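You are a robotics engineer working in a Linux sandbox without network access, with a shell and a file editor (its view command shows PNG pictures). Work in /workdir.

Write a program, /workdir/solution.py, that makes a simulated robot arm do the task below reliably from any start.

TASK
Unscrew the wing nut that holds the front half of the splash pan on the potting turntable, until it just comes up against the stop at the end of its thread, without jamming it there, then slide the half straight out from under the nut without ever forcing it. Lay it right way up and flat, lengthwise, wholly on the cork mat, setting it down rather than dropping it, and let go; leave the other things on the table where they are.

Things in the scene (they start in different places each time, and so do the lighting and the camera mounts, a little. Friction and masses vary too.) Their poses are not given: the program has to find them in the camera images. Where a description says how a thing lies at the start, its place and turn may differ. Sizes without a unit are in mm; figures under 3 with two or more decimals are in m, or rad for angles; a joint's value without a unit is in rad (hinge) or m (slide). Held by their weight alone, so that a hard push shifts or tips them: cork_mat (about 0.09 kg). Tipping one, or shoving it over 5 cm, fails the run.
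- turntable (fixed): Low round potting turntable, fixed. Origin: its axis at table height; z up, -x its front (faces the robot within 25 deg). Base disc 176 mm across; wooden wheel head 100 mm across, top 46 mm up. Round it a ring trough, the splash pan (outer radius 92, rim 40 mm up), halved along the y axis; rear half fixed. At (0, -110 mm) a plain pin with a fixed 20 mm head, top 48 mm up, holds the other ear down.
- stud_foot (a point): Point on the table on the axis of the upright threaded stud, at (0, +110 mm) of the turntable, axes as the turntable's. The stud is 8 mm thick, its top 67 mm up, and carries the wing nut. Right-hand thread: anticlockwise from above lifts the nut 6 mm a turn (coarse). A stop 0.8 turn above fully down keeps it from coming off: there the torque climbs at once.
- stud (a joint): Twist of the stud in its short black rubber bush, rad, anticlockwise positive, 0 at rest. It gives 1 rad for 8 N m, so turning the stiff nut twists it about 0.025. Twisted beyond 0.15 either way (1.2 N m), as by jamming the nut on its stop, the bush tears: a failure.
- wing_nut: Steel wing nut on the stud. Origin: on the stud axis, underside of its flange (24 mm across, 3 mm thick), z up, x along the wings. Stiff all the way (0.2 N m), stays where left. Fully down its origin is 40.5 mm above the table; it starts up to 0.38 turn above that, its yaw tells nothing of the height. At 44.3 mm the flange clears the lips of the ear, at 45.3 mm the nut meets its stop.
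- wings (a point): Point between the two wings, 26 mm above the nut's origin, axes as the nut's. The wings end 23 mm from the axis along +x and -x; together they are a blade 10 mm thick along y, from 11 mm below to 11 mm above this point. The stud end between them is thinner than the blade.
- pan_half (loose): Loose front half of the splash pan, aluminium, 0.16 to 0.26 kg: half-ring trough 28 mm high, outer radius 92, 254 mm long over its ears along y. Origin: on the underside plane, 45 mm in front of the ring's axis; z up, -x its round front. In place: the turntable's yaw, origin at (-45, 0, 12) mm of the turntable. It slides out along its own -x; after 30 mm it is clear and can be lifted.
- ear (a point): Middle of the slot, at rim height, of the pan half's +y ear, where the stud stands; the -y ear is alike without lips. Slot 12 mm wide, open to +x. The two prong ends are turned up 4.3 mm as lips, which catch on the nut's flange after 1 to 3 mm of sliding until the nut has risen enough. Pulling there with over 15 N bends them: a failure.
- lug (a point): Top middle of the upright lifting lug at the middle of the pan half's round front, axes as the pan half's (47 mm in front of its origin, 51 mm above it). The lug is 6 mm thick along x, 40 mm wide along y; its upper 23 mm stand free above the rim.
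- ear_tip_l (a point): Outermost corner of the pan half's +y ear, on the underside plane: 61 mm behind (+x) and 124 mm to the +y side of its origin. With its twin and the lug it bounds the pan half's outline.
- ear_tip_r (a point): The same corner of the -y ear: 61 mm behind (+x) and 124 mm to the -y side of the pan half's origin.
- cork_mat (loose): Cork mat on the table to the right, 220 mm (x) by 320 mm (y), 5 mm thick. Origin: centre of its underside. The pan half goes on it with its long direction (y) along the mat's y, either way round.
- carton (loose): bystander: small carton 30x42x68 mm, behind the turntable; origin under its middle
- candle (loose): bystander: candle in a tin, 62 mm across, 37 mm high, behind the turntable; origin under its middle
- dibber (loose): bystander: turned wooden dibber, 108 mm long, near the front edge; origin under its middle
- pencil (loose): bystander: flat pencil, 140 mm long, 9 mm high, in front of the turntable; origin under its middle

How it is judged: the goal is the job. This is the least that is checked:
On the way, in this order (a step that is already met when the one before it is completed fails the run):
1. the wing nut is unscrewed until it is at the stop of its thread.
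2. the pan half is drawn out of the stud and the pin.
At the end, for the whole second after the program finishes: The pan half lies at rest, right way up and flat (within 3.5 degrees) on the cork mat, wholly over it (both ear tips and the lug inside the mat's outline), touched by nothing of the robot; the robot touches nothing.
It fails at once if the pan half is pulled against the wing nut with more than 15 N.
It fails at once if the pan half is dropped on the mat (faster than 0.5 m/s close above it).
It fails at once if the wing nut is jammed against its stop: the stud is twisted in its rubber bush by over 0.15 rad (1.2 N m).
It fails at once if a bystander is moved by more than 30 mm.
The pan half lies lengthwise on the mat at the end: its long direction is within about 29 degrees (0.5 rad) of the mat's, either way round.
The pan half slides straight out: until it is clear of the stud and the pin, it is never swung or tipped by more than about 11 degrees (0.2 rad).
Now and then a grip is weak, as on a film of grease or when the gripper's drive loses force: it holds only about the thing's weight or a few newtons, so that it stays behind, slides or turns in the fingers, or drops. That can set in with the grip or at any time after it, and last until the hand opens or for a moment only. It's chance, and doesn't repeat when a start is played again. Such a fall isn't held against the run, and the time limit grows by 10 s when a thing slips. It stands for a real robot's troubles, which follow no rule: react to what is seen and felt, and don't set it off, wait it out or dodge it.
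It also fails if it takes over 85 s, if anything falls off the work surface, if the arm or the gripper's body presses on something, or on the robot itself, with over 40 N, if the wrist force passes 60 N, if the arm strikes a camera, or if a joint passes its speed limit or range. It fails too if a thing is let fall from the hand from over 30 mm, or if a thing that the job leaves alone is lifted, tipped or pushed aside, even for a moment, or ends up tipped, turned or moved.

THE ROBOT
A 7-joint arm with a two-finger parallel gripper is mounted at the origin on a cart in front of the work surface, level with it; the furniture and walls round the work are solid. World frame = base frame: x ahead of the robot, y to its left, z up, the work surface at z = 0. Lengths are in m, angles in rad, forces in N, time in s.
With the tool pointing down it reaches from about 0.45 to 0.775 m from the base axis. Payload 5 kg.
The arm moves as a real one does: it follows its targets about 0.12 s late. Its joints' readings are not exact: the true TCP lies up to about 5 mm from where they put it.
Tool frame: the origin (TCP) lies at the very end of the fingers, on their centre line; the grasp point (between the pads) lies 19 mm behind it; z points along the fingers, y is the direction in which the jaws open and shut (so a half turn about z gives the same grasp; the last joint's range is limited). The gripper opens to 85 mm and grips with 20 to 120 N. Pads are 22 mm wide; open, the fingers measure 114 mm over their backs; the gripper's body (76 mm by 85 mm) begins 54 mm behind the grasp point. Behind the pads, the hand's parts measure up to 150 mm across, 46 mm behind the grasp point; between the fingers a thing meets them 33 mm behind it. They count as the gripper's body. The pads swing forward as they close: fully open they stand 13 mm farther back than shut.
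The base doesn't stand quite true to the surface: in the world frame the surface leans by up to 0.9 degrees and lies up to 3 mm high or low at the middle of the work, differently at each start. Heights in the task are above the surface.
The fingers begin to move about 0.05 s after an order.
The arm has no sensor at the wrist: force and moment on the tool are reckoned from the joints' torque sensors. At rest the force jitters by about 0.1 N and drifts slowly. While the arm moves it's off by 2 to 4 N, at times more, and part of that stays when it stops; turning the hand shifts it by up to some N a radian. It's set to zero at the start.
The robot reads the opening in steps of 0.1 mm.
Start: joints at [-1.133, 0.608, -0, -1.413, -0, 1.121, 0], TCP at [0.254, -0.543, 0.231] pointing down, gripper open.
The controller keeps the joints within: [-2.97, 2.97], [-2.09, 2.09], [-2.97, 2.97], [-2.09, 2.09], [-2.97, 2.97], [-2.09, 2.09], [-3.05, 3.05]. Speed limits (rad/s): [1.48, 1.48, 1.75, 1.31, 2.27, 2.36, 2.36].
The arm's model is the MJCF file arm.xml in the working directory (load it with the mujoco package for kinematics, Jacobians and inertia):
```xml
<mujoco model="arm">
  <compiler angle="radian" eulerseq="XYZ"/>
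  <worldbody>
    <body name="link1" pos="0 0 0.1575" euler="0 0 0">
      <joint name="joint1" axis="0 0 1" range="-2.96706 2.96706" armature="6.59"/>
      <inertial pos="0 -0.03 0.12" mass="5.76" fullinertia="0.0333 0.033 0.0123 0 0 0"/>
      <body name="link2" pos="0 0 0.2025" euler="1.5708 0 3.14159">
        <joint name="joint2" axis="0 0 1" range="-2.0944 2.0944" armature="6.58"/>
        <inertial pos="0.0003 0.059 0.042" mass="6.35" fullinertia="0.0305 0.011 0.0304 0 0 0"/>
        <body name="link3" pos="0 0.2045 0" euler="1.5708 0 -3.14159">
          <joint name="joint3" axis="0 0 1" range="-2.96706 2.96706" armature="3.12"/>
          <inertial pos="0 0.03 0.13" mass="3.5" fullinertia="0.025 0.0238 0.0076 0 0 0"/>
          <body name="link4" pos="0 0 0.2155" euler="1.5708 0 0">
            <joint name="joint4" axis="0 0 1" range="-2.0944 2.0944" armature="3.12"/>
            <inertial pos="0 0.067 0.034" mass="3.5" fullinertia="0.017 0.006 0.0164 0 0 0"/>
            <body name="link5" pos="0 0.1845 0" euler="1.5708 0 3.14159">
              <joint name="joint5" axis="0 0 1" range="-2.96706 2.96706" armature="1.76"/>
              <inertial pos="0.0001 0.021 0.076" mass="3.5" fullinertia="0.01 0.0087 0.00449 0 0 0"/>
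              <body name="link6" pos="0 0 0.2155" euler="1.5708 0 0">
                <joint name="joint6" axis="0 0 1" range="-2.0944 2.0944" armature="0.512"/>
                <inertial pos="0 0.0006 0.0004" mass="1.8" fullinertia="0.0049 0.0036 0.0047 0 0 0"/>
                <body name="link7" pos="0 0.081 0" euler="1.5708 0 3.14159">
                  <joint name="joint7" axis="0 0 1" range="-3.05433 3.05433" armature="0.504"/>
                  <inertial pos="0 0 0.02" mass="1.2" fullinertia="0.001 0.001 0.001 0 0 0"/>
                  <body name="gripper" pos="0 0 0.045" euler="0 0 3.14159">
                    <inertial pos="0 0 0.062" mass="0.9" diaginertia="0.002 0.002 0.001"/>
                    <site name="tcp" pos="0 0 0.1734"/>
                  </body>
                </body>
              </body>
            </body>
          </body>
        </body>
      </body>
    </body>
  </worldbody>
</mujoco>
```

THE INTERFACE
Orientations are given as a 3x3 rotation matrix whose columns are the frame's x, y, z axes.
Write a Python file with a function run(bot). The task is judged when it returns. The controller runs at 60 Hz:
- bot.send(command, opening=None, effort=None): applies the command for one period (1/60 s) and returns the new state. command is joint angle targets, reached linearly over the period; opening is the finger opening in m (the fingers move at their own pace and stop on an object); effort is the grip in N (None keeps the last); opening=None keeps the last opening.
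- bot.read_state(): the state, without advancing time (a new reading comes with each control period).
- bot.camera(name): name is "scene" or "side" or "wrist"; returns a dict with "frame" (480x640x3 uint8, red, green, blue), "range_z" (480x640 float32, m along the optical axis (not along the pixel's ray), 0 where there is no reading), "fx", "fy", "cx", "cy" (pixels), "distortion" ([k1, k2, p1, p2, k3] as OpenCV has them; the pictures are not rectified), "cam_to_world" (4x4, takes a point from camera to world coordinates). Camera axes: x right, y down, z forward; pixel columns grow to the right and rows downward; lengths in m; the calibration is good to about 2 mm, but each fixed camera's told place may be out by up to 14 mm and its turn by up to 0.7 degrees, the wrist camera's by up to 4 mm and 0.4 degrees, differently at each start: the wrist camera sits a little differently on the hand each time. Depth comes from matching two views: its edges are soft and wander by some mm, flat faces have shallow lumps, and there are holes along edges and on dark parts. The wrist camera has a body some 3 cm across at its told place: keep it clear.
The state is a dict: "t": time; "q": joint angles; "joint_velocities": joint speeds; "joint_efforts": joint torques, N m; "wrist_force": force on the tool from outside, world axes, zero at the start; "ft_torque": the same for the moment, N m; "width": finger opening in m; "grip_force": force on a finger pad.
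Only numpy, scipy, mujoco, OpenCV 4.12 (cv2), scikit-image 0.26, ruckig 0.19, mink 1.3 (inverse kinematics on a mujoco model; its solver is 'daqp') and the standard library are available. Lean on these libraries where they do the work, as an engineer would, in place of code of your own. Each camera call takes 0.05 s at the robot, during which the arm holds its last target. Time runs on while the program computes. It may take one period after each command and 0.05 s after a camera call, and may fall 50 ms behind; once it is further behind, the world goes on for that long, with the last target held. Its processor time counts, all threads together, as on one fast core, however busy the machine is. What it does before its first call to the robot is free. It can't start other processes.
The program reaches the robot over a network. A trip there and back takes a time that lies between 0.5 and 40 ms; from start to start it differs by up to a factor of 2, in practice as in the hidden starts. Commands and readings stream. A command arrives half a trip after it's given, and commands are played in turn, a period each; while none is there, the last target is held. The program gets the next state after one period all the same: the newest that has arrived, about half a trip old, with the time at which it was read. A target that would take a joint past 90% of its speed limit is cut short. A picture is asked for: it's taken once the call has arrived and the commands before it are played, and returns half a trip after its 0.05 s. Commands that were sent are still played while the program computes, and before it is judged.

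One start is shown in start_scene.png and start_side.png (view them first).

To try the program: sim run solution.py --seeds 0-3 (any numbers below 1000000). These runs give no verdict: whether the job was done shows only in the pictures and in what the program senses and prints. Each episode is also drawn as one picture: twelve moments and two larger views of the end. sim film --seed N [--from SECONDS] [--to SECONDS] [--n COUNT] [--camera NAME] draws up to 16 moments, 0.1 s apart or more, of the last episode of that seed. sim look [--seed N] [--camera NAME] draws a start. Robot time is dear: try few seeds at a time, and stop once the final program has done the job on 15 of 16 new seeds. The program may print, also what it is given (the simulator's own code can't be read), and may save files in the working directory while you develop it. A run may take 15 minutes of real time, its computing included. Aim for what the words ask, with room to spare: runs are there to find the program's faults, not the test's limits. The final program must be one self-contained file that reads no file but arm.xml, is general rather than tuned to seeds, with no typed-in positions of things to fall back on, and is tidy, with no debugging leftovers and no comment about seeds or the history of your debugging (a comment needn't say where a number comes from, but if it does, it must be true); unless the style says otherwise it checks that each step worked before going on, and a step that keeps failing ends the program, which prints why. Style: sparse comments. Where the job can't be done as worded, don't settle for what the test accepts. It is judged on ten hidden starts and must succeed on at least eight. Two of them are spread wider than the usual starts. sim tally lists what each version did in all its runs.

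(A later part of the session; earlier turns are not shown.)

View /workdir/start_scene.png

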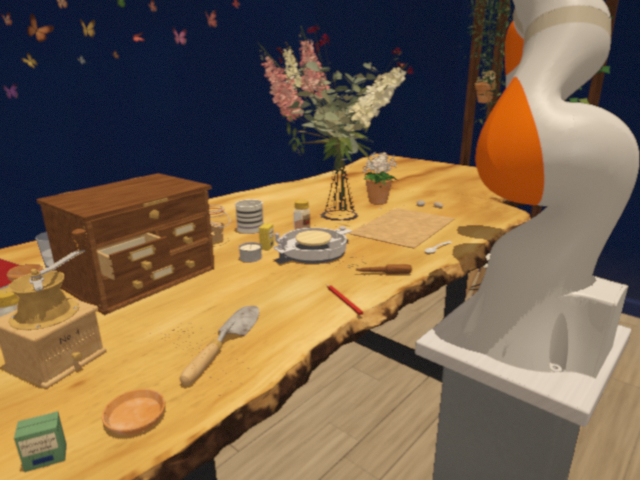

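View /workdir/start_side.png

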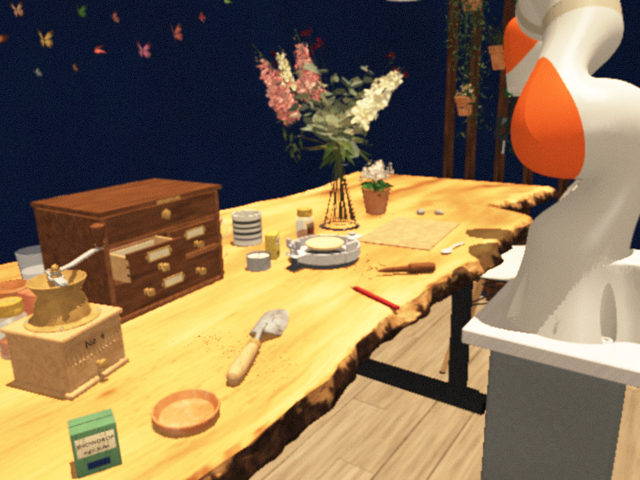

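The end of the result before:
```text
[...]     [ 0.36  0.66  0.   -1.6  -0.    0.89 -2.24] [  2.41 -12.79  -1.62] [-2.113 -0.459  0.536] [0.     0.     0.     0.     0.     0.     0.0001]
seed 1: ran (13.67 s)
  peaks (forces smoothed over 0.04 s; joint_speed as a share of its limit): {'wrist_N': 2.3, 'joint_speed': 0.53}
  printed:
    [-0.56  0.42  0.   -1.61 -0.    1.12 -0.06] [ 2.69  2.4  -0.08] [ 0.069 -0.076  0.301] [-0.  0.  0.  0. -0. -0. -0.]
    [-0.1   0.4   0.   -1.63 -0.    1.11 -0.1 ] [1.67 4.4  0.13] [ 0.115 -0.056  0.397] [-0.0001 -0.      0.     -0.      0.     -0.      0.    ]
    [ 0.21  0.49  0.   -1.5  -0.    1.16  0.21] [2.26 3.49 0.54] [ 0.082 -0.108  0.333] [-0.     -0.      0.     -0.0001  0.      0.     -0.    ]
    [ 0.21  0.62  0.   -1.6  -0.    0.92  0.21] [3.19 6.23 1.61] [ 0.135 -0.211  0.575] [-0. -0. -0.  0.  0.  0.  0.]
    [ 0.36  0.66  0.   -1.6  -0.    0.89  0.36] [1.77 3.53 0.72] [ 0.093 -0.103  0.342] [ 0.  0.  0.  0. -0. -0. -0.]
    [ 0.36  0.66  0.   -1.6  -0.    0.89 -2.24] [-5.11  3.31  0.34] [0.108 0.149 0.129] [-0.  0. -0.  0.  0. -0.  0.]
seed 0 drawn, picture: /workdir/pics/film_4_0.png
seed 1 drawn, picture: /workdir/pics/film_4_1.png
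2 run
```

```bash
cd /workdir; cat > v3.py <<'E'
exec(open('v1.py').read().split('rows=[]')[0])
for k,f in enumerate(sorted(glob.glob('d/w*.pkl'))):
    fx,o=pickle.load(open(f,'rb'))
    ims=[c['frame'][...,::-1] for s,c in o]
    for s,c in o: print(s['joint_efforts'],s['wrist_force'],s['ft_torque'])
    cv2.imwrite('d/a%d.png'%k,np.vstack([np.hstack(ims[:3]),np.hstack(ims[3:])]))
    ims=[cv2.applyColorMap(np.clip((cloud(c)[...,2]+.01)*2500,0,255).astype(np.uint8),cv2.COLORMAP_TURBO)*(c['range_z']>0)[...,None] for s,c in o]
    cv2.imwrite('d/b%d.png'%k,np.vstack([np.hstack(ims[:3]),np.hstack(ims[3:])]))
E
python v3.py
```

View /workdir/d/a0.png

View /workdir/d/b0.png

View /workdir/d/a1.png

```text
[  0.9209 -49.0098   0.7986  26.0511   0.1658  -1.0392   0.1403] [-4.6076 -0.4423 -1.3965] [-0.1163  0.79    0.128 ]
[  1.3188 -47.6761   1.2207  27.2926   0.544   -2.2712   0.349 ] [-8.0335 -3.2306  0.359 ] [-0.5398  1.3588  0.3427]
[  0.0158 -54.1464  -0.0816  28.7071  -0.0752  -2.5423   0.3276] [-8.1238 -3.2071 -1.6439] [-0.6141  1.3823  0.3379]
[ -1.3903 -57.5793  -1.5861  25.1241  -0.6244  -2.2293   0.3517] [-7.729  -0.5195 -0.0217] [-0.0877  1.2987  0.3457]
[ -0.2855 -58.7192  -0.4639  24.869   -0.1954  -2.4668   0.3049] [-7.5925 -3.8254  0.7294] [-0.6082  1.2855  0.3142]
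[  6.2485 -58.6689   6.2985  22.1597   2.6722  -0.6219   0.5356] [  2.411  -12.7898  -1.6208] [-2.1133 -0.4588  0.5359]
[ -1.8051 -47.8135  -1.982   23.679   -0.9628   0.124    0.3036] [ 2.692   2.3994 -0.0824] [ 0.0689 -0.0756  0.3012]
[ -2.7312 -46.6931  -2.7022  23.4627  -1.1026   0.1809   0.4069] [1.6688 4.4048 0.1264] [ 0.1149 -0.0559  0.3966]
[ -2.0936 -51.751   -2.0428  23.2281  -0.9097   0.4674   0.3249] [2.2595 3.4912 0.5421] [ 0.0818 -0.1078  0.3334]
[ -3.774  -54.4786  -3.5735  18.9273  -0.8361   0.7759   0.5652] [3.192  6.226  1.6119] [ 0.1345 -0.2113  0.5751]
[ -2.1904 -56.2806  -2.2312  19.3326  -0.6769   0.433    0.3329] [1.7736 3.5347 0.715 ] [ 0.0927 -0.1026  0.3418]
[ -3.0527 -57.0163  -3.0522  22.1365  -1.0608  -0.5867   0.128 ] [-5.1114  3.3133  0.3369] [0.1077 0.1487 0.129 ]
```

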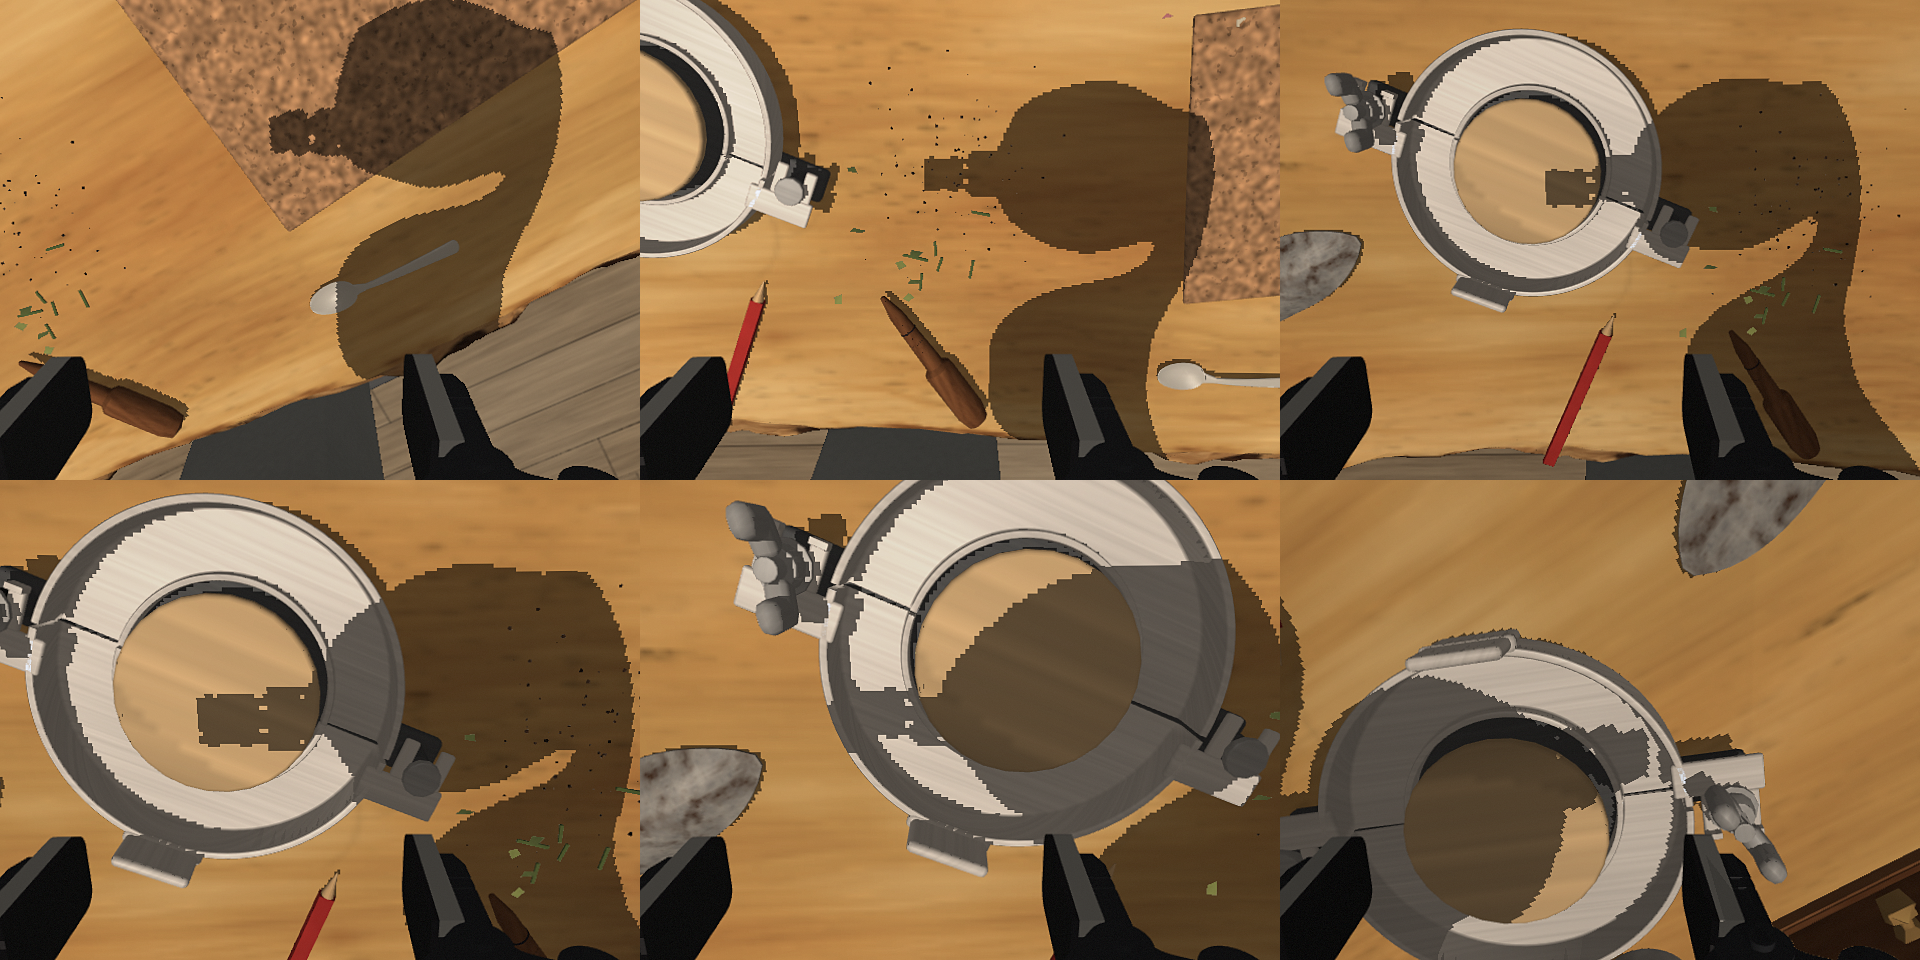

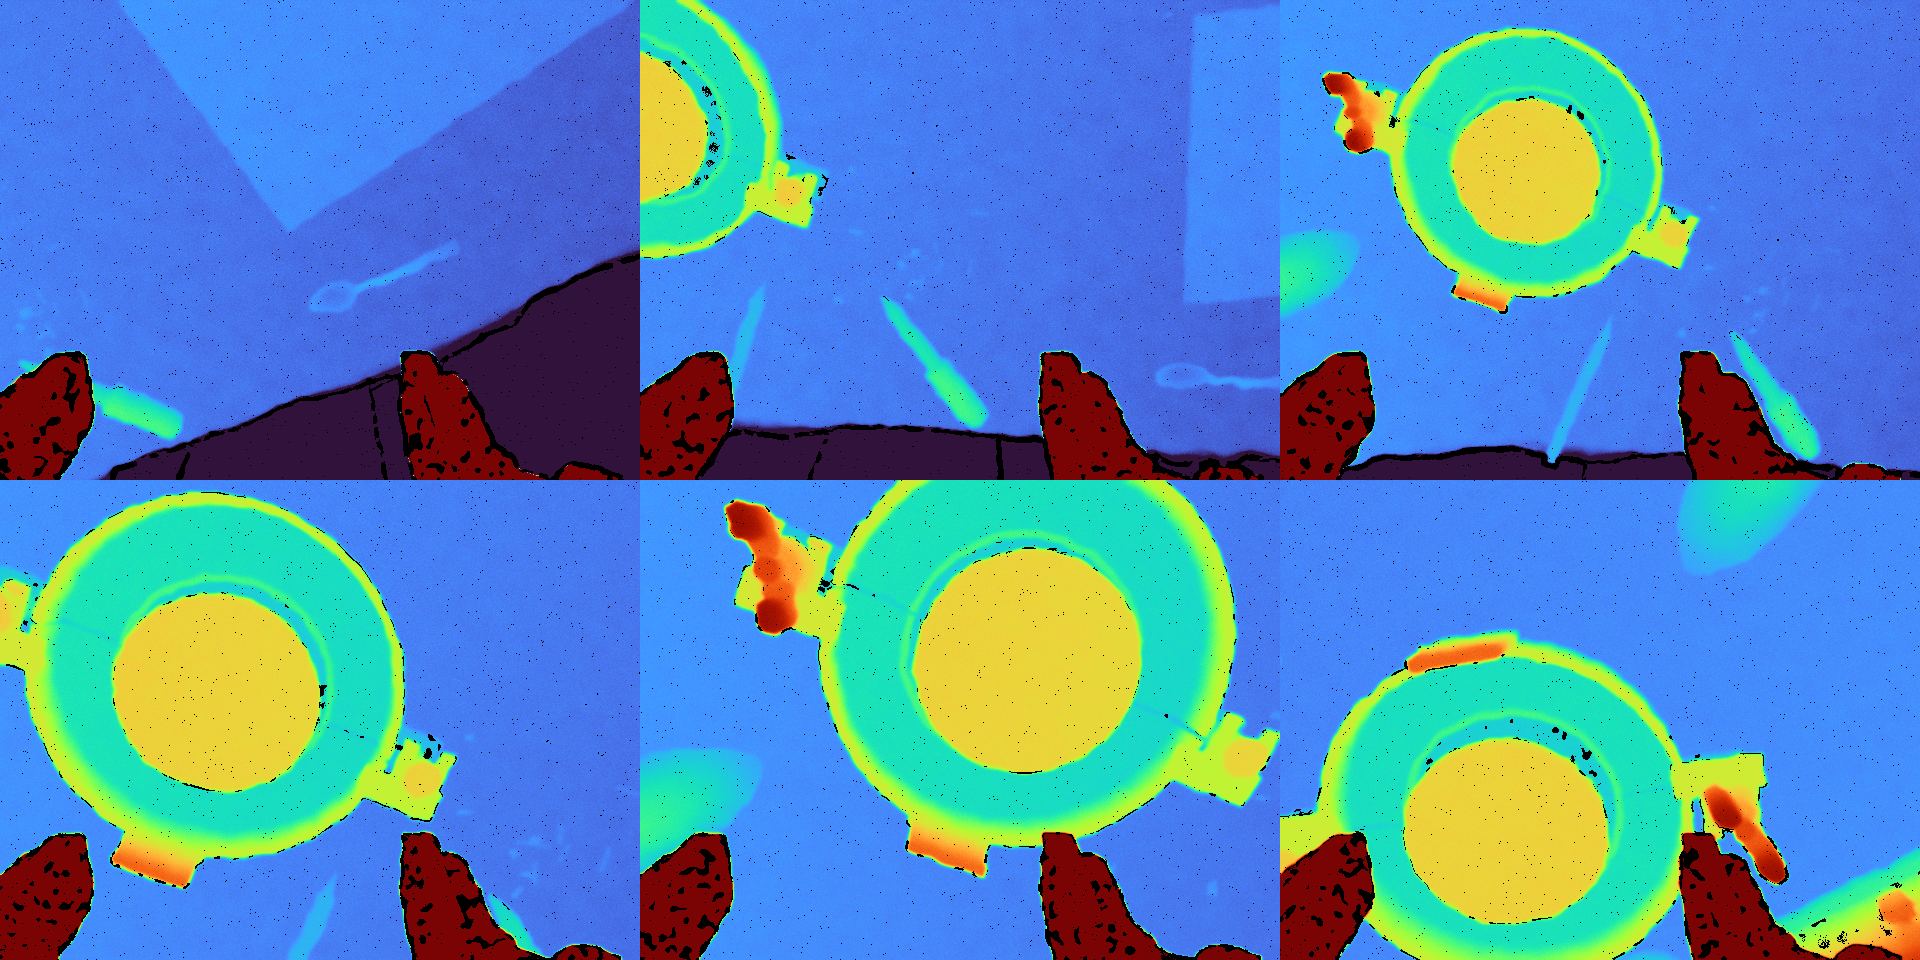

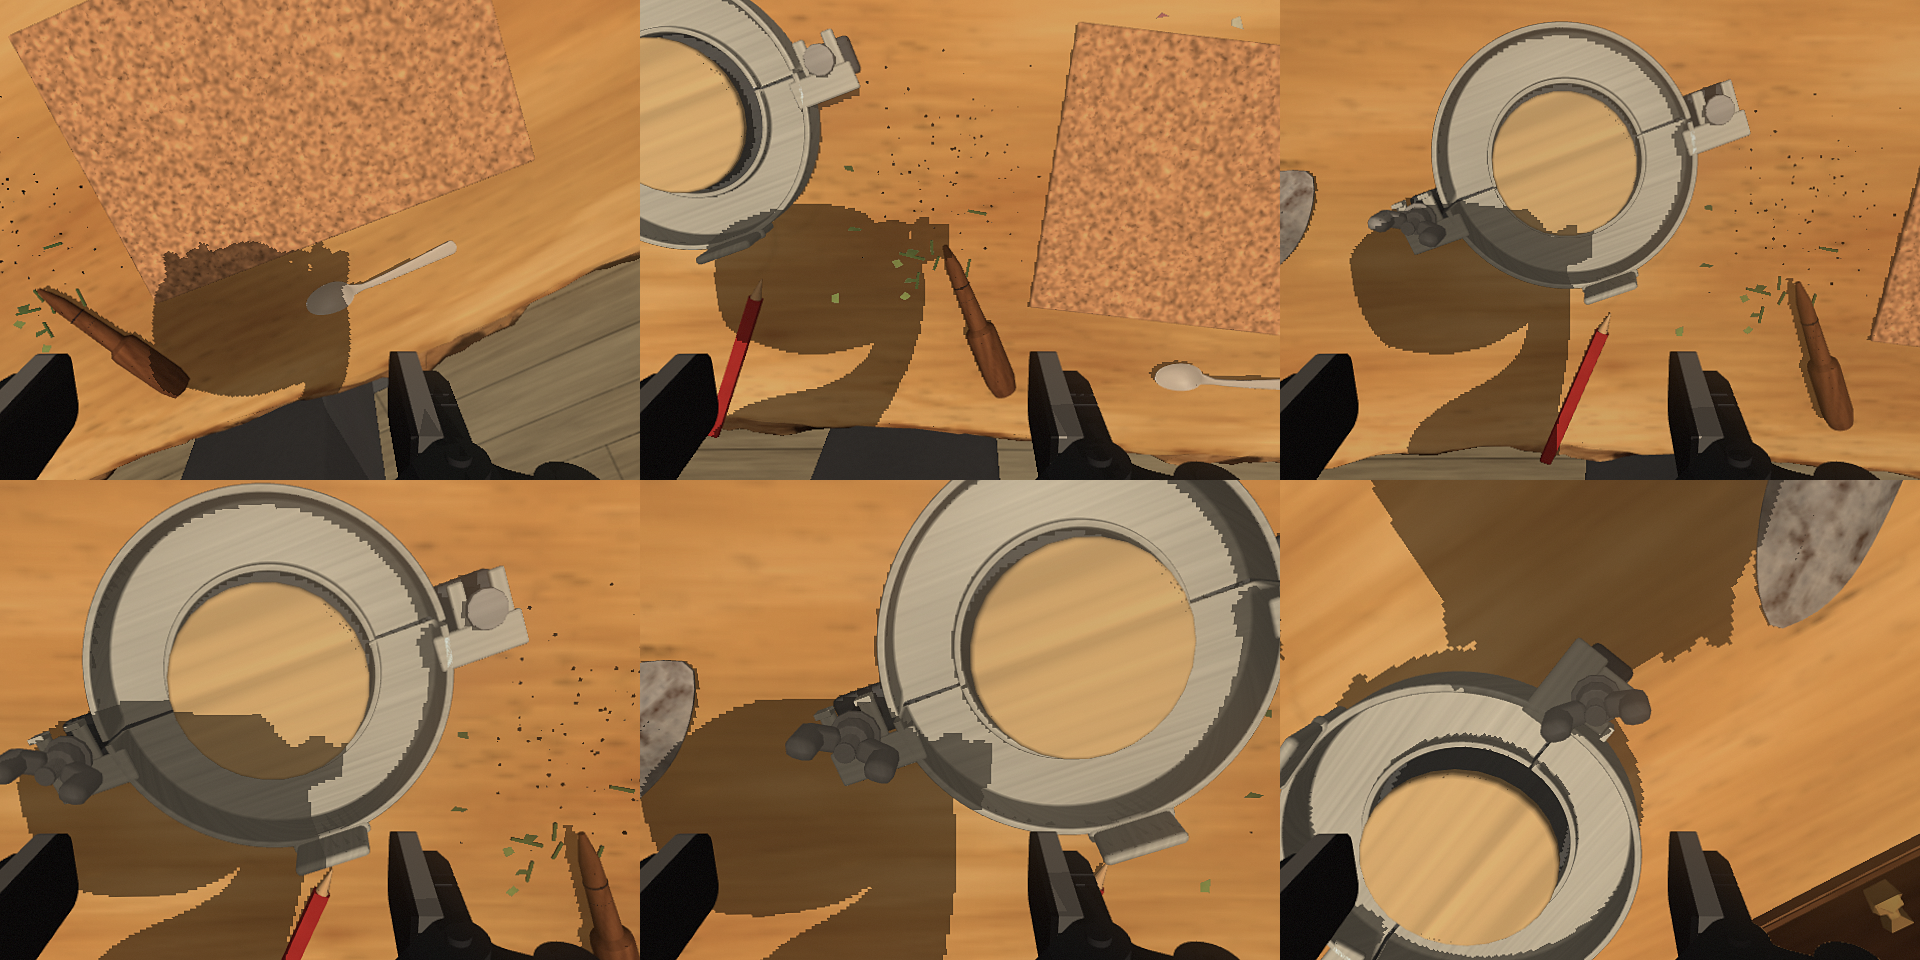

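```bash
cd /workdir; cat > probe.py <<'E'
import numpy as np, pickle, time, mujoco
from scipy.spatial.transform import Rotation as Ro
m=mujoco.MjModel.from_xml_path('arm.xml');d=mujoco.MjData(m)
def ik(p,yaw,q,tilt=0):
    R=np.array([[np.cos(yaw),np.sin(yaw),0],[np.sin(yaw),-np.cos(yaw),0],[0,0,-1]])@Ro.from_rotvec([0,tilt,0]).as_matrix()
    q=q.copy();q[0]=np.arctan2(p[1],p[0]);q[6]=q[0]-yaw
    for i in range(50):
        d.qpos[:]=q;mujoco.mj_kinematics(m,d);mujoco.mj_comPos(m,d)
        J=np.zeros((6,7));mujoco.mj_jacSite(m,d,J[:3],J[3:],0);J[:,2]=0
        e=np.r_[p-d.site_xpos[0],Ro.from_matrix(R@d.site_xmat[0].reshape(3,3).T).as_rotvec()]
        q+=.7*np.linalg.pinv(J)@e
    return q
def run(bot):
    q=bot.read_state()['q'].copy();out=[];log=[]
    fixed={n:bot.camera(n) for n in ['scene','side']}
    for a in [-.5,-.1,.3]:
        g=ik(np.array([.52*np.cos(a),.52*np.sin(a),.33]),a,q,.38);n=int(60*max(.8,abs(g-q).max()*1.5))
        for i in range(n+18):
            u=min(1,(i+1)/n);s=bot.send(q+(g-q)*(3*u*u-2*u**3));log.append(s)
        q=g
        out.append((s,bot.camera('wrist')))
    pickle.dump((fixed,out,log),open('d/s%d.pkl'%int(time.time()*1000),'wb'))
E
sim run probe.py --seeds 2-9 | grep -v drawn
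cat > v4.py <<'E'
exec(open('v1.py').read().split('rows=[]')[0])
r=[]
for k,f in enumerate(sorted(glob.glob('d/s*.pkl'))):
    fx,o,log=pickle.load(open(f,'rb'))
    p=np.vstack([cloud(c)[c['range_z']>.2] for s,c in o]);col=np.vstack([c['frame'][c['range_z']>.2] for s,c in o])
    i=((.85-p[:,0])/.002).astype(int);j=((.5-p[:,1])/.002).astype(int)
    k=(i>=0)&(i<250)&(j>=0)&(j<520);s=np.argsort(p[k,2])
    h=np.zeros((250,520),np.uint8);h[i[k][s],j[k][s]]=np.clip((p[k,2][s]+.015)*2500,1,255)
    r.append(cv2.applyColorMap(h,cv2.COLORMAP_TURBO))
r.append(r[0]*0)
cv2.imwrite('d/a.png',np.vstack([np.hstack(r[i:i+3]) for i in (0,3,6)]))
E
python v4.py; python -c "import matplotlib"
```

View /workdir/d/a.png

```text
seed 2: ran (5.11 s)
  peaks (forces smoothed over 0.04 s; joint_speed as a share of its limit): {'wrist_N': 4.14, 'joint_speed': 0.67}
seed 3: ran (5.16 s)
  peaks (forces smoothed over 0.04 s; joint_speed as a share of its limit): {'wrist_N': 4.15, 'joint_speed': 0.67}
seed 4: ran (5.13 s)
  peaks (forces smoothed over 0.04 s; joint_speed as a share of its limit): {'wrist_N': 4.15, 'joint_speed': 0.67}
seed 5: ran (5.12 s)
  peaks (forces smoothed over 0.04 s; joint_speed as a share of its limit): {'wrist_N': 4.15, 'joint_speed': 0.67}
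seed 6: ran (5.14 s)
  peaks (forces smoothed over 0.04 s; joint_speed as a share of its limit): {'wrist_N': 4.14, 'joint_speed': 0.67}
seed 7: ran (5.19 s)
  peaks (forces smoothed over 0.04 s; joint_speed as a share of its limit): {'wrist_N': 4.15, 'joint_speed': 0.67}
seed 8: ran (5.16 s)
  peaks (forces smoothed over 0.04 s; joint_speed as a share of its limit): {'wrist_N': 4.14, 'joint_speed': 0.67}
seed 9: ran (5.11 s)
  peaks (forces smoothed over 0.04 s; joint_speed as a share of its limit): {'wrist_N': 4.14, 'joint_speed': 0.67}
8 run
Traceback (most recent call last):
  File "<string>", line 1, in <module>
    import matplotlib
ModuleNotFoundError: No module named 'matplotlib'
```

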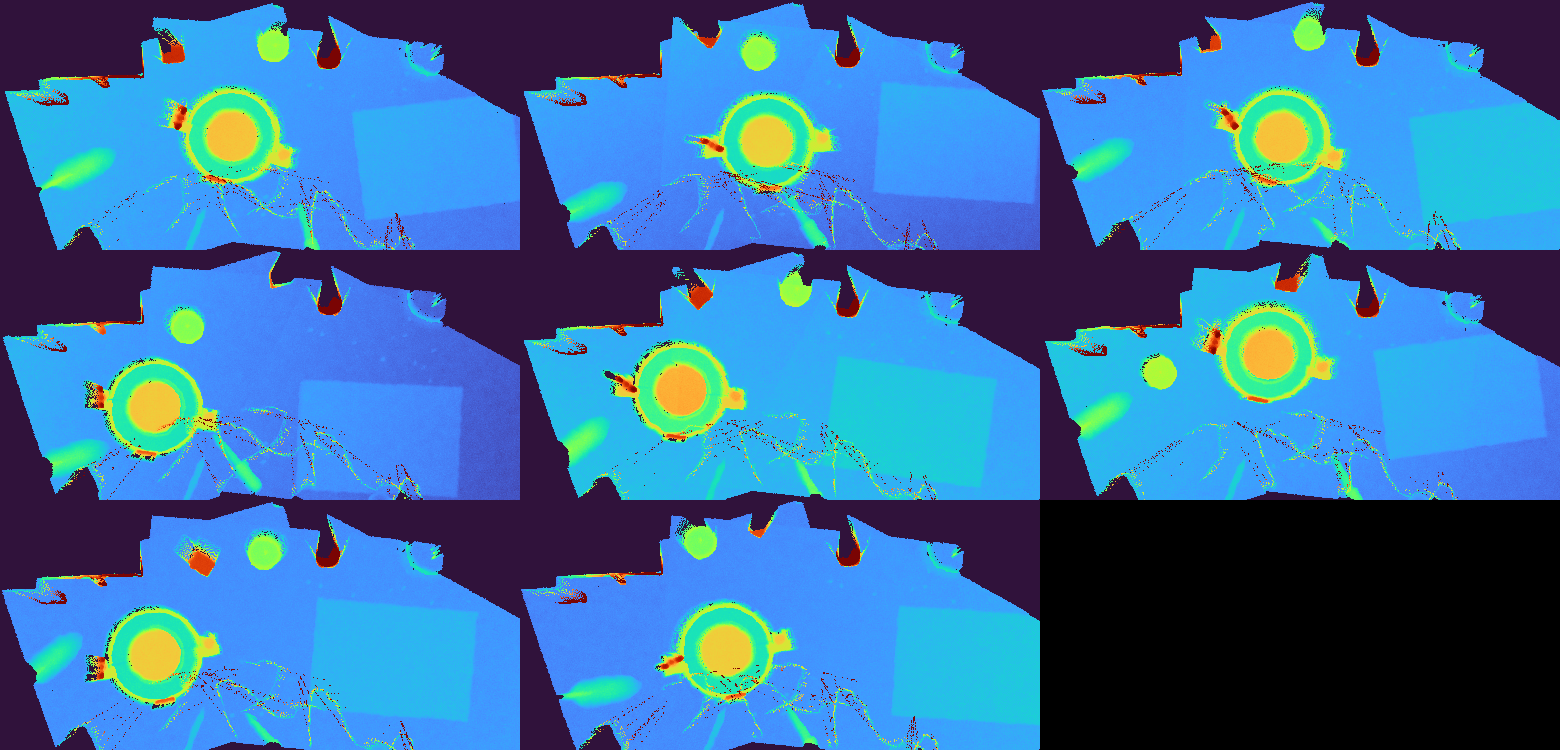

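```bash
cd /workdir; cat > v5.py <<'E'
exec(open('v1.py').read().split('rows=[]')[0])
r=[]
for k,f in enumerate(sorted(glob.glob('d/w*.pkl'))):
    fx,o=pickle.load(open(f,'rb'))
    for s,c in o[2:5:2]+o[5:]:
        p=cloud(c)[c['range_z']>.17]
        t=p[abs(p[:,2])<.012]
        for tol in (.004,.002,.0015):
            w=np.linalg.lstsq(np.c_[t[:,:2],np.ones(len(t))],t[:,2],rcond=None)[0]
            t=p[abs(p[:,2]-p[:,:2]@w[:2]-w[2])<tol]
        p[:,2]-=p[:,:2]@w[:2]+w[2]
        q=p[abs(p[:,2]-.046)<.002];cc=np.median(q[:,:2],0)
        for i in range(10):
            qq=q[np.hypot(*(q[:,:2]-cc).T)<.056];cc=(np.percentile(qq[:,:2],.2,axis=0)+np.percentile(qq[:,:2],99.8,axis=0))/2
        n=p[(p[:,2]>.07)&(np.hypot(*(p[:,:2]-cc).T)<.14)];nc=(n[:,:2].max(0)+n[:,:2].min(0))/2
        a=np.arctan2(*(nc-cc)[::-1])-np.pi/2
        print(w,cc,nc,np.hypot(*(nc-cc)),a,qq[:,2].mean(),np.percentile(n[:,2],98))
        L=(p[:,:2]-cc)@np.array([[np.cos(a),-np.sin(a)],[np.sin(a),np.cos(a)]]);z=p[:,2]
        rr=np.hypot(*L.T);mk=(L[:,0]<-.02)&(abs(L[:,1])>.03)&(abs(L[:,1])<.07)
        print([ (x,round(1e3*np.median(z[mk&(abs(rr-x/1e3)<.001)]))) for x in range(48,98,2) if (mk&(abs(rr-x/1e3)<.001)).any()])
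        i=((.03-L[:,0])/.001).astype(int);j=((.14-L[:,1])/.001).astype(int)
        kk=(i>=0)&(i<140)&(j>=0)&(j<280);s=np.argsort(z[kk])
        h=np.zeros((140,280),np.uint8);h[i[kk][s],j[kk][s]]=np.clip((z[kk][s]+.005)*2900,1,255)
        im=cv2.resize(cv2.applyColorMap(h,cv2.COLORMAP_TURBO),None,fx=3,fy=3,interpolation=0);im[::30]//=2;im[:,::30]//=2
        r.append(im)
        if len(r) in(2,5):
            u=np.linalg.svd(n[:,:2]-nc,full_matrices=False)[2];l=(p[:,:2]-nc)@u.T
            print('along',[(x,round(1e3*np.max(z[(abs(l[:,0]-x/1e3)<.001)&(abs(l[:,1])<.003)],initial=0),1)) for x in range(-26,27,2)])
            print('across',[(x,round(1e3*np.max(z[(abs(l[:,1]-x/1e3)<.0005)&(abs(l[:,0])<.003)],initial=0))) for x in range(-15,16,1)])
cv2.imwrite('d/a.png',np.hstack([np.vstack(r[:3]),np.vstack(r[3:])]))
f=sorted(glob.glob('d/s*.pkl'))[5];fx,o,log=pickle.load(open(f,'rb'))
for P in [cloud(fx[n])[fx[n]['range_z']>0] for n in fx]+[cloud(o[2][1])[o[2][1]['range_z']>.2]]:
    print([(z,[round(np.percentile(P[(abs(P[:,2]-z)<.02)&(P[:,0]>.6)&(P[:,0]<.8)&(P[:,1]>.17)&(P[:,1]<.3),k],1),3) for k in (0,1)]) for z in (.1,.14,.18,.22) if ((abs(P[:,2]-z)<.02)&(P[:,0]>.6)&(P[:,0]<.8)&(P[:,1]>.17)&(P[:,1]<.3)).any()])
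for s in log[::8]: print(round(s['t'],2),s['wrist_force'].round(1),s['ft_torque'].round(2),s['joint_efforts'][6].round(2),s['joint_velocities'].round(2))
cv2.imwrite('d/b.png',np.hstack([c['frame'][...,::-1] for s,c in o]))
E
python v5.py | sed 's/np.float..//g'
```

View /workdir/d/a.png

View /workdir/d/b.png

```text
[0.0034 0.0138 0.0033] [0.5597 0.151 ] [0.5342 0.1439] 0.02649292814945975 -4.443865845867485 0.046100283441839834 0.26017188084188764
[(48, 45), (50, 22), (52, 15), (54, 20), (56, 22), (58, 18), (60, 16), (62, 16), (64, 16), (66, 16), (68, 16), (70, 16), (72, 16), (74, 16), (76, 16), (78, 16), (80, 16), (82, 15), (84, 16), (86, 17), (88, 27), (90, 38), (92, 31), (94, 4), (96, 0)]
[0.0036 0.0144 0.0029] [0.5591 0.1501] [0.5296 0.1702] 0.0357730684107453 0.971991756653412 0.046055711570346394 0.12592517253377994
[(48, 46), (50, 43), (52, 37), (54, 28), (56, 23), (58, 20), (60, 16), (62, 16), (64, 16), (66, 16), (68, 15), (70, 16), (72, 16), (74, 16), (76, 16), (78, 16), (80, 16), (82, 16), (84, 16), (86, 16), (88, 27), (90, 39), (92, 38), (94, 35), (96, 31)]
along [(-26, (47.2)), (-24, (47.3)), (-22, (47.5)), (-20, (47.2)), (-18, (48.1)), (-16, (47.9)), (-14, (47.4)), (-12, (47.4)), (-10, (47.2)), (-8, (47.4)), (-6, (47.4)), (-4, (47.6)), (-2, (47.2)), (0, (47.2)), (2, (47.2)), (4, (47.5)), (6, (47.5)), (8, (46.9)), (10, (47.0)), (12, (47.9)), (14, (47.3)), (16, (47.9)), (18, (47.2)), (20, (47.3)), (22, (46.9)), (24, (121.6)), (26, (129.4))]
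across [(-15, 48), (-14, 48), (-13, 47), (-12, 47), (-11, 47), (-10, 48), (-9, 47), (-8, 47), (-7, 48), (-6, 48), (-5, 47), (-4, 47), (-3, 47), (-2, 47), (-1, 47), (0, 47), (1, 47), (2, 47), (3, 47), (4, 47), (5, 47), (6, 47), (7, 47), (8, 47), (9, 47), (10, 47), (11, 47), (12, 47), (13, 46), (14, 43), (15, 41)]
[0.0044 0.0026 0.0048] [0.5634 0.1506] [0.5755 0.1695] 0.022440169767308928 -0.5729618510578744 0.04601765317379053 0.1254972488380901
[(48, 41), (50, 13), (52, 14), (54, 20), (56, 22), (58, 17), (60, 16), (62, 16), (64, 16), (66, 16), (68, 16), (70, 16), (72, 16), (74, 16), (76, 16), (78, 16), (80, 16), (82, 16), (84, 16), (86, 21), (88, 37), (90, 39), (92, 27), (94, 1), (96, 1)]
[-0.0092  0.0007  0.0069] [0.5644 0.1257] [0.4952 0.1347] 0.06981642560998928 1.4416468042784647 0.046093077154500874 0.2655174451502281
[(48, 43), (50, 16), (52, 15), (54, 21), (56, 22), (58, 18), (60, 16), (62, 16), (64, 16), (66, 16), (68, 16), (70, 15), (72, 15), (74, 15), (76, 15), (78, 15), (80, 15), (82, 15), (84, 15), (86, 16), (88, 21), (90, 36), (92, 37), (94, 33), (96, 16)]
[-0.0092  0.0014  0.0069] [0.5639 0.1258] [0.4895 0.1639] 0.08357644378506779 1.0976282825697834 0.0461099142724498 0.13081303883520012
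[(48, 46), (50, 43), (52, 38), (54, 33), (56, 24), (58, 21), (60, 17), (62, 16), (64, 16), (66, 16), (68, 16), (70, 16), (72, 16), (74, 16), (76, 16), (78, 16), (80, 15), (82, 16), (84, 16), (86, 16), (88, 24), (90, 34), (92, 53), (94, 62), (96, 52)]
along [(-26, (39.3)), (-24, (36.6)), (-22, (17.8)), (-20, (17.5)), (-18, (17.2)), (-16, (16.8)), (-14, (17.1)), (-12, (17.3)), (-10, (17.1)), (-8, (17.1)), (-6, (16.5)), (-4, (17.2)), (-2, (17.2)), (0, (16.6)), (2, (16.7)), (4, (17.1)), (6, (16.4)), (8, (16.6)), (10, (123.2)), (12, (16.6)), (14, (17.5)), (16, (85.3)), (18, (84.1)), (20, (52.8)), (22, (48.5)), (24, (50.7)), (26, (45.2))]
across [(-15, 0), (-14, 27), (-13, 31), (-12, 33), (-11, 34), (-10, 36), (-9, 38), (-8, 39), (-7, 40), (-6, 42), (-5, 41), (-4, 17), (-3, 17), (-2, 16), (-1, 17), (0, 17), (1, 17), (2, 16), (3, 17), (4, 16), (5, 17), (6, 16), (7, 17), (8, 16), (9, 16), (10, 16), (11, 136), (12, 134), (13, 134), (14, 136), (15, 120)]
[-0.0057 -0.0026  0.0059] [0.5655 0.1199] [0.5709 0.1556] 0.036081040971530906 -0.14948176620835696 0.04620287631412193 0.13270485776491092
[(48, 44), (50, 33), (52, 20), (54, 21), (56, 21), (58, 17), (60, 16), (62, 16), (64, 16), (66, 16), (68, 16), (70, 16), (72, 16), (74, 16), (76, 16), (78, 16), (80, 16), (82, 16), (84, 16), (86, 16), (88, 31), (90, 38), (92, 26), (94, 0), (96, 0)]
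[(0.1, [(0.667), (0.213)]), (0.14, [(0.68), (0.202)]), (0.18, [(0.681), (0.192)]), (0.22, [(0.676), (0.203)])]
[(0.1, [(0.686), (0.208)]), (0.14, [(0.688), (0.22)]), (0.18, [(0.697), (0.224)]), (0.22, [(0.691), (0.227)])]
[(0.1, [(0.681), (0.217)]), (0.14, [(0.676), (0.217)])]
0.18 [-0.   0.1 -0.1] [0.   0.01 0.01] 0.01 [-0.  0. -0. -0.  0. -0. -0.]
0.32 [-1.8 -2.6 -0.9] [-0.18  0.09 -0.04] -0.04 [ 0.08 -0.07 -0.01 -0.06 -0.   -0.05 -0.  ]
0.45 [-3.2 -3.  -1.4] [-0.13  0.26 -0.03] -0.01 [ 0.48 -0.37  0.   -0.36  0.   -0.28  0.  ]
0.58 [-1.1 -3.3 -0.8] [-0.14  0.16 -0.08] -0.06 [ 0.81 -0.63  0.   -0.61 -0.   -0.46 -0.  ]
0.72 [-1.  -1.2 -0.4] [ 0.07  0.32 -0.05] -0.02 [ 0.98 -0.77  0.   -0.75 -0.   -0.56 -0.  ]
0.85 [-0.6  1.7 -1.1] [0.34 0.46 0.09] 0.09 [ 0.98 -0.77  0.   -0.75  0.   -0.57  0.01]
0.98 [0.4 2.8 1.4] [0.35 0.2  0.09] 0.04 [ 0.82 -0.65  0.   -0.63 -0.   -0.47 -0.  ]
1.12 [-0.8  2.9 -0.1] [0.32 0.45 0.01] -0.03 [ 0.5  -0.39 -0.   -0.38  0.   -0.29 -0.  ]
1.25 [-2.5  2.8 -0.3] [0.37 0.61 0.12] 0.09 [ 0.1  -0.07 -0.   -0.08 -0.   -0.06 -0.  ]
1.38 [-2.1  0.6  0.9] [0.24 0.47 0.03] 0.05 [ 0.01 -0.01 -0.   -0.01  0.   -0.01 -0.  ]
1.61 [-2.9 -0.3  1. ] [0.19 0.5  0.02] 0.04 [ 0.02  0.   -0.01 -0.    0.   -0.   -0.  ]
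1.74 [-2.5 -2.9  1.8] [ 0.01  0.38 -0.11] -0.05 [ 0.32  0.    0.    0.    0.    0.   -0.  ]
1.88 [-4.4  0.1 -0.4] [0.23 0.77 0.15] 0.18 [ 0.6  -0.    0.01 -0.    0.    0.   -0.  ]
2.01 [-1.9 -1.1  1.6] [ 0.07  0.41 -0.04] -0.02 [ 0.73 -0.    0.   -0.   -0.    0.    0.  ]
2.14 [-1.6  0.5  0.4] [0.13 0.51 0.06] 0.04 [ 0.69  0.    0.   -0.    0.   -0.   -0.  ]
2.27 [-1.7  2.4 -0.7] [0.16 0.62 0.14] 0.11 [ 0.49 -0.    0.   -0.   -0.   -0.    0.  ]
2.41 [-3.6  3.  -0.2] [0.22 0.74 0.26] 0.18 [ 0.14  0.   -0.   -0.    0.    0.    0.  ]
2.54 [-3.   1.8  0.2] [0.19 0.68 0.27] 0.19 [ 0.01  0.   -0.    0.   -0.    0.    0.  ]
2.77 [-2.9  1.9  0.1] [0.22 0.66 0.29] 0.2 [ 0.  0. -0.  0. -0.  0.  0.]
2.9 [-1.9 -2.   0.4] [-0.03  0.52  0.06] 0.09 [ 0.23 -0.    0.   -0.   -0.   -0.    0.  ]
3.03 [-3.4 -1.2 -1.5] [-0.08  0.86  0.17] 0.2 [ 0.54  0.    0.    0.   -0.   -0.    0.  ]
3.17 [-0.8  0.2 -0.7] [-0.    0.56  0.14] 0.12 [ 0.71 -0.    0.   -0.    0.   -0.    0.  ]
3.3 [-2.6  0.1  1.2] [0.   0.55 0.15] 0.12 [ 0.71 -0.    0.   -0.    0.    0.    0.  ]
3.43 [-4.7  1.6 -0.7] [-0.05  0.86  0.32] 0.25 [ 0.55  0.    0.   -0.    0.   -0.   -0.  ]
3.57 [-4.1  3.4 -0.9] [0.02 0.79 0.33] 0.22 [0.23 0.   0.   0.   0.   0.   0.  ]
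3.7 [-4.6 -0.6 -1.3] [-0.26  0.87  0.25] 0.22 [ 0.03 -0.   -0.   -0.    0.   -0.    0.  ]
```

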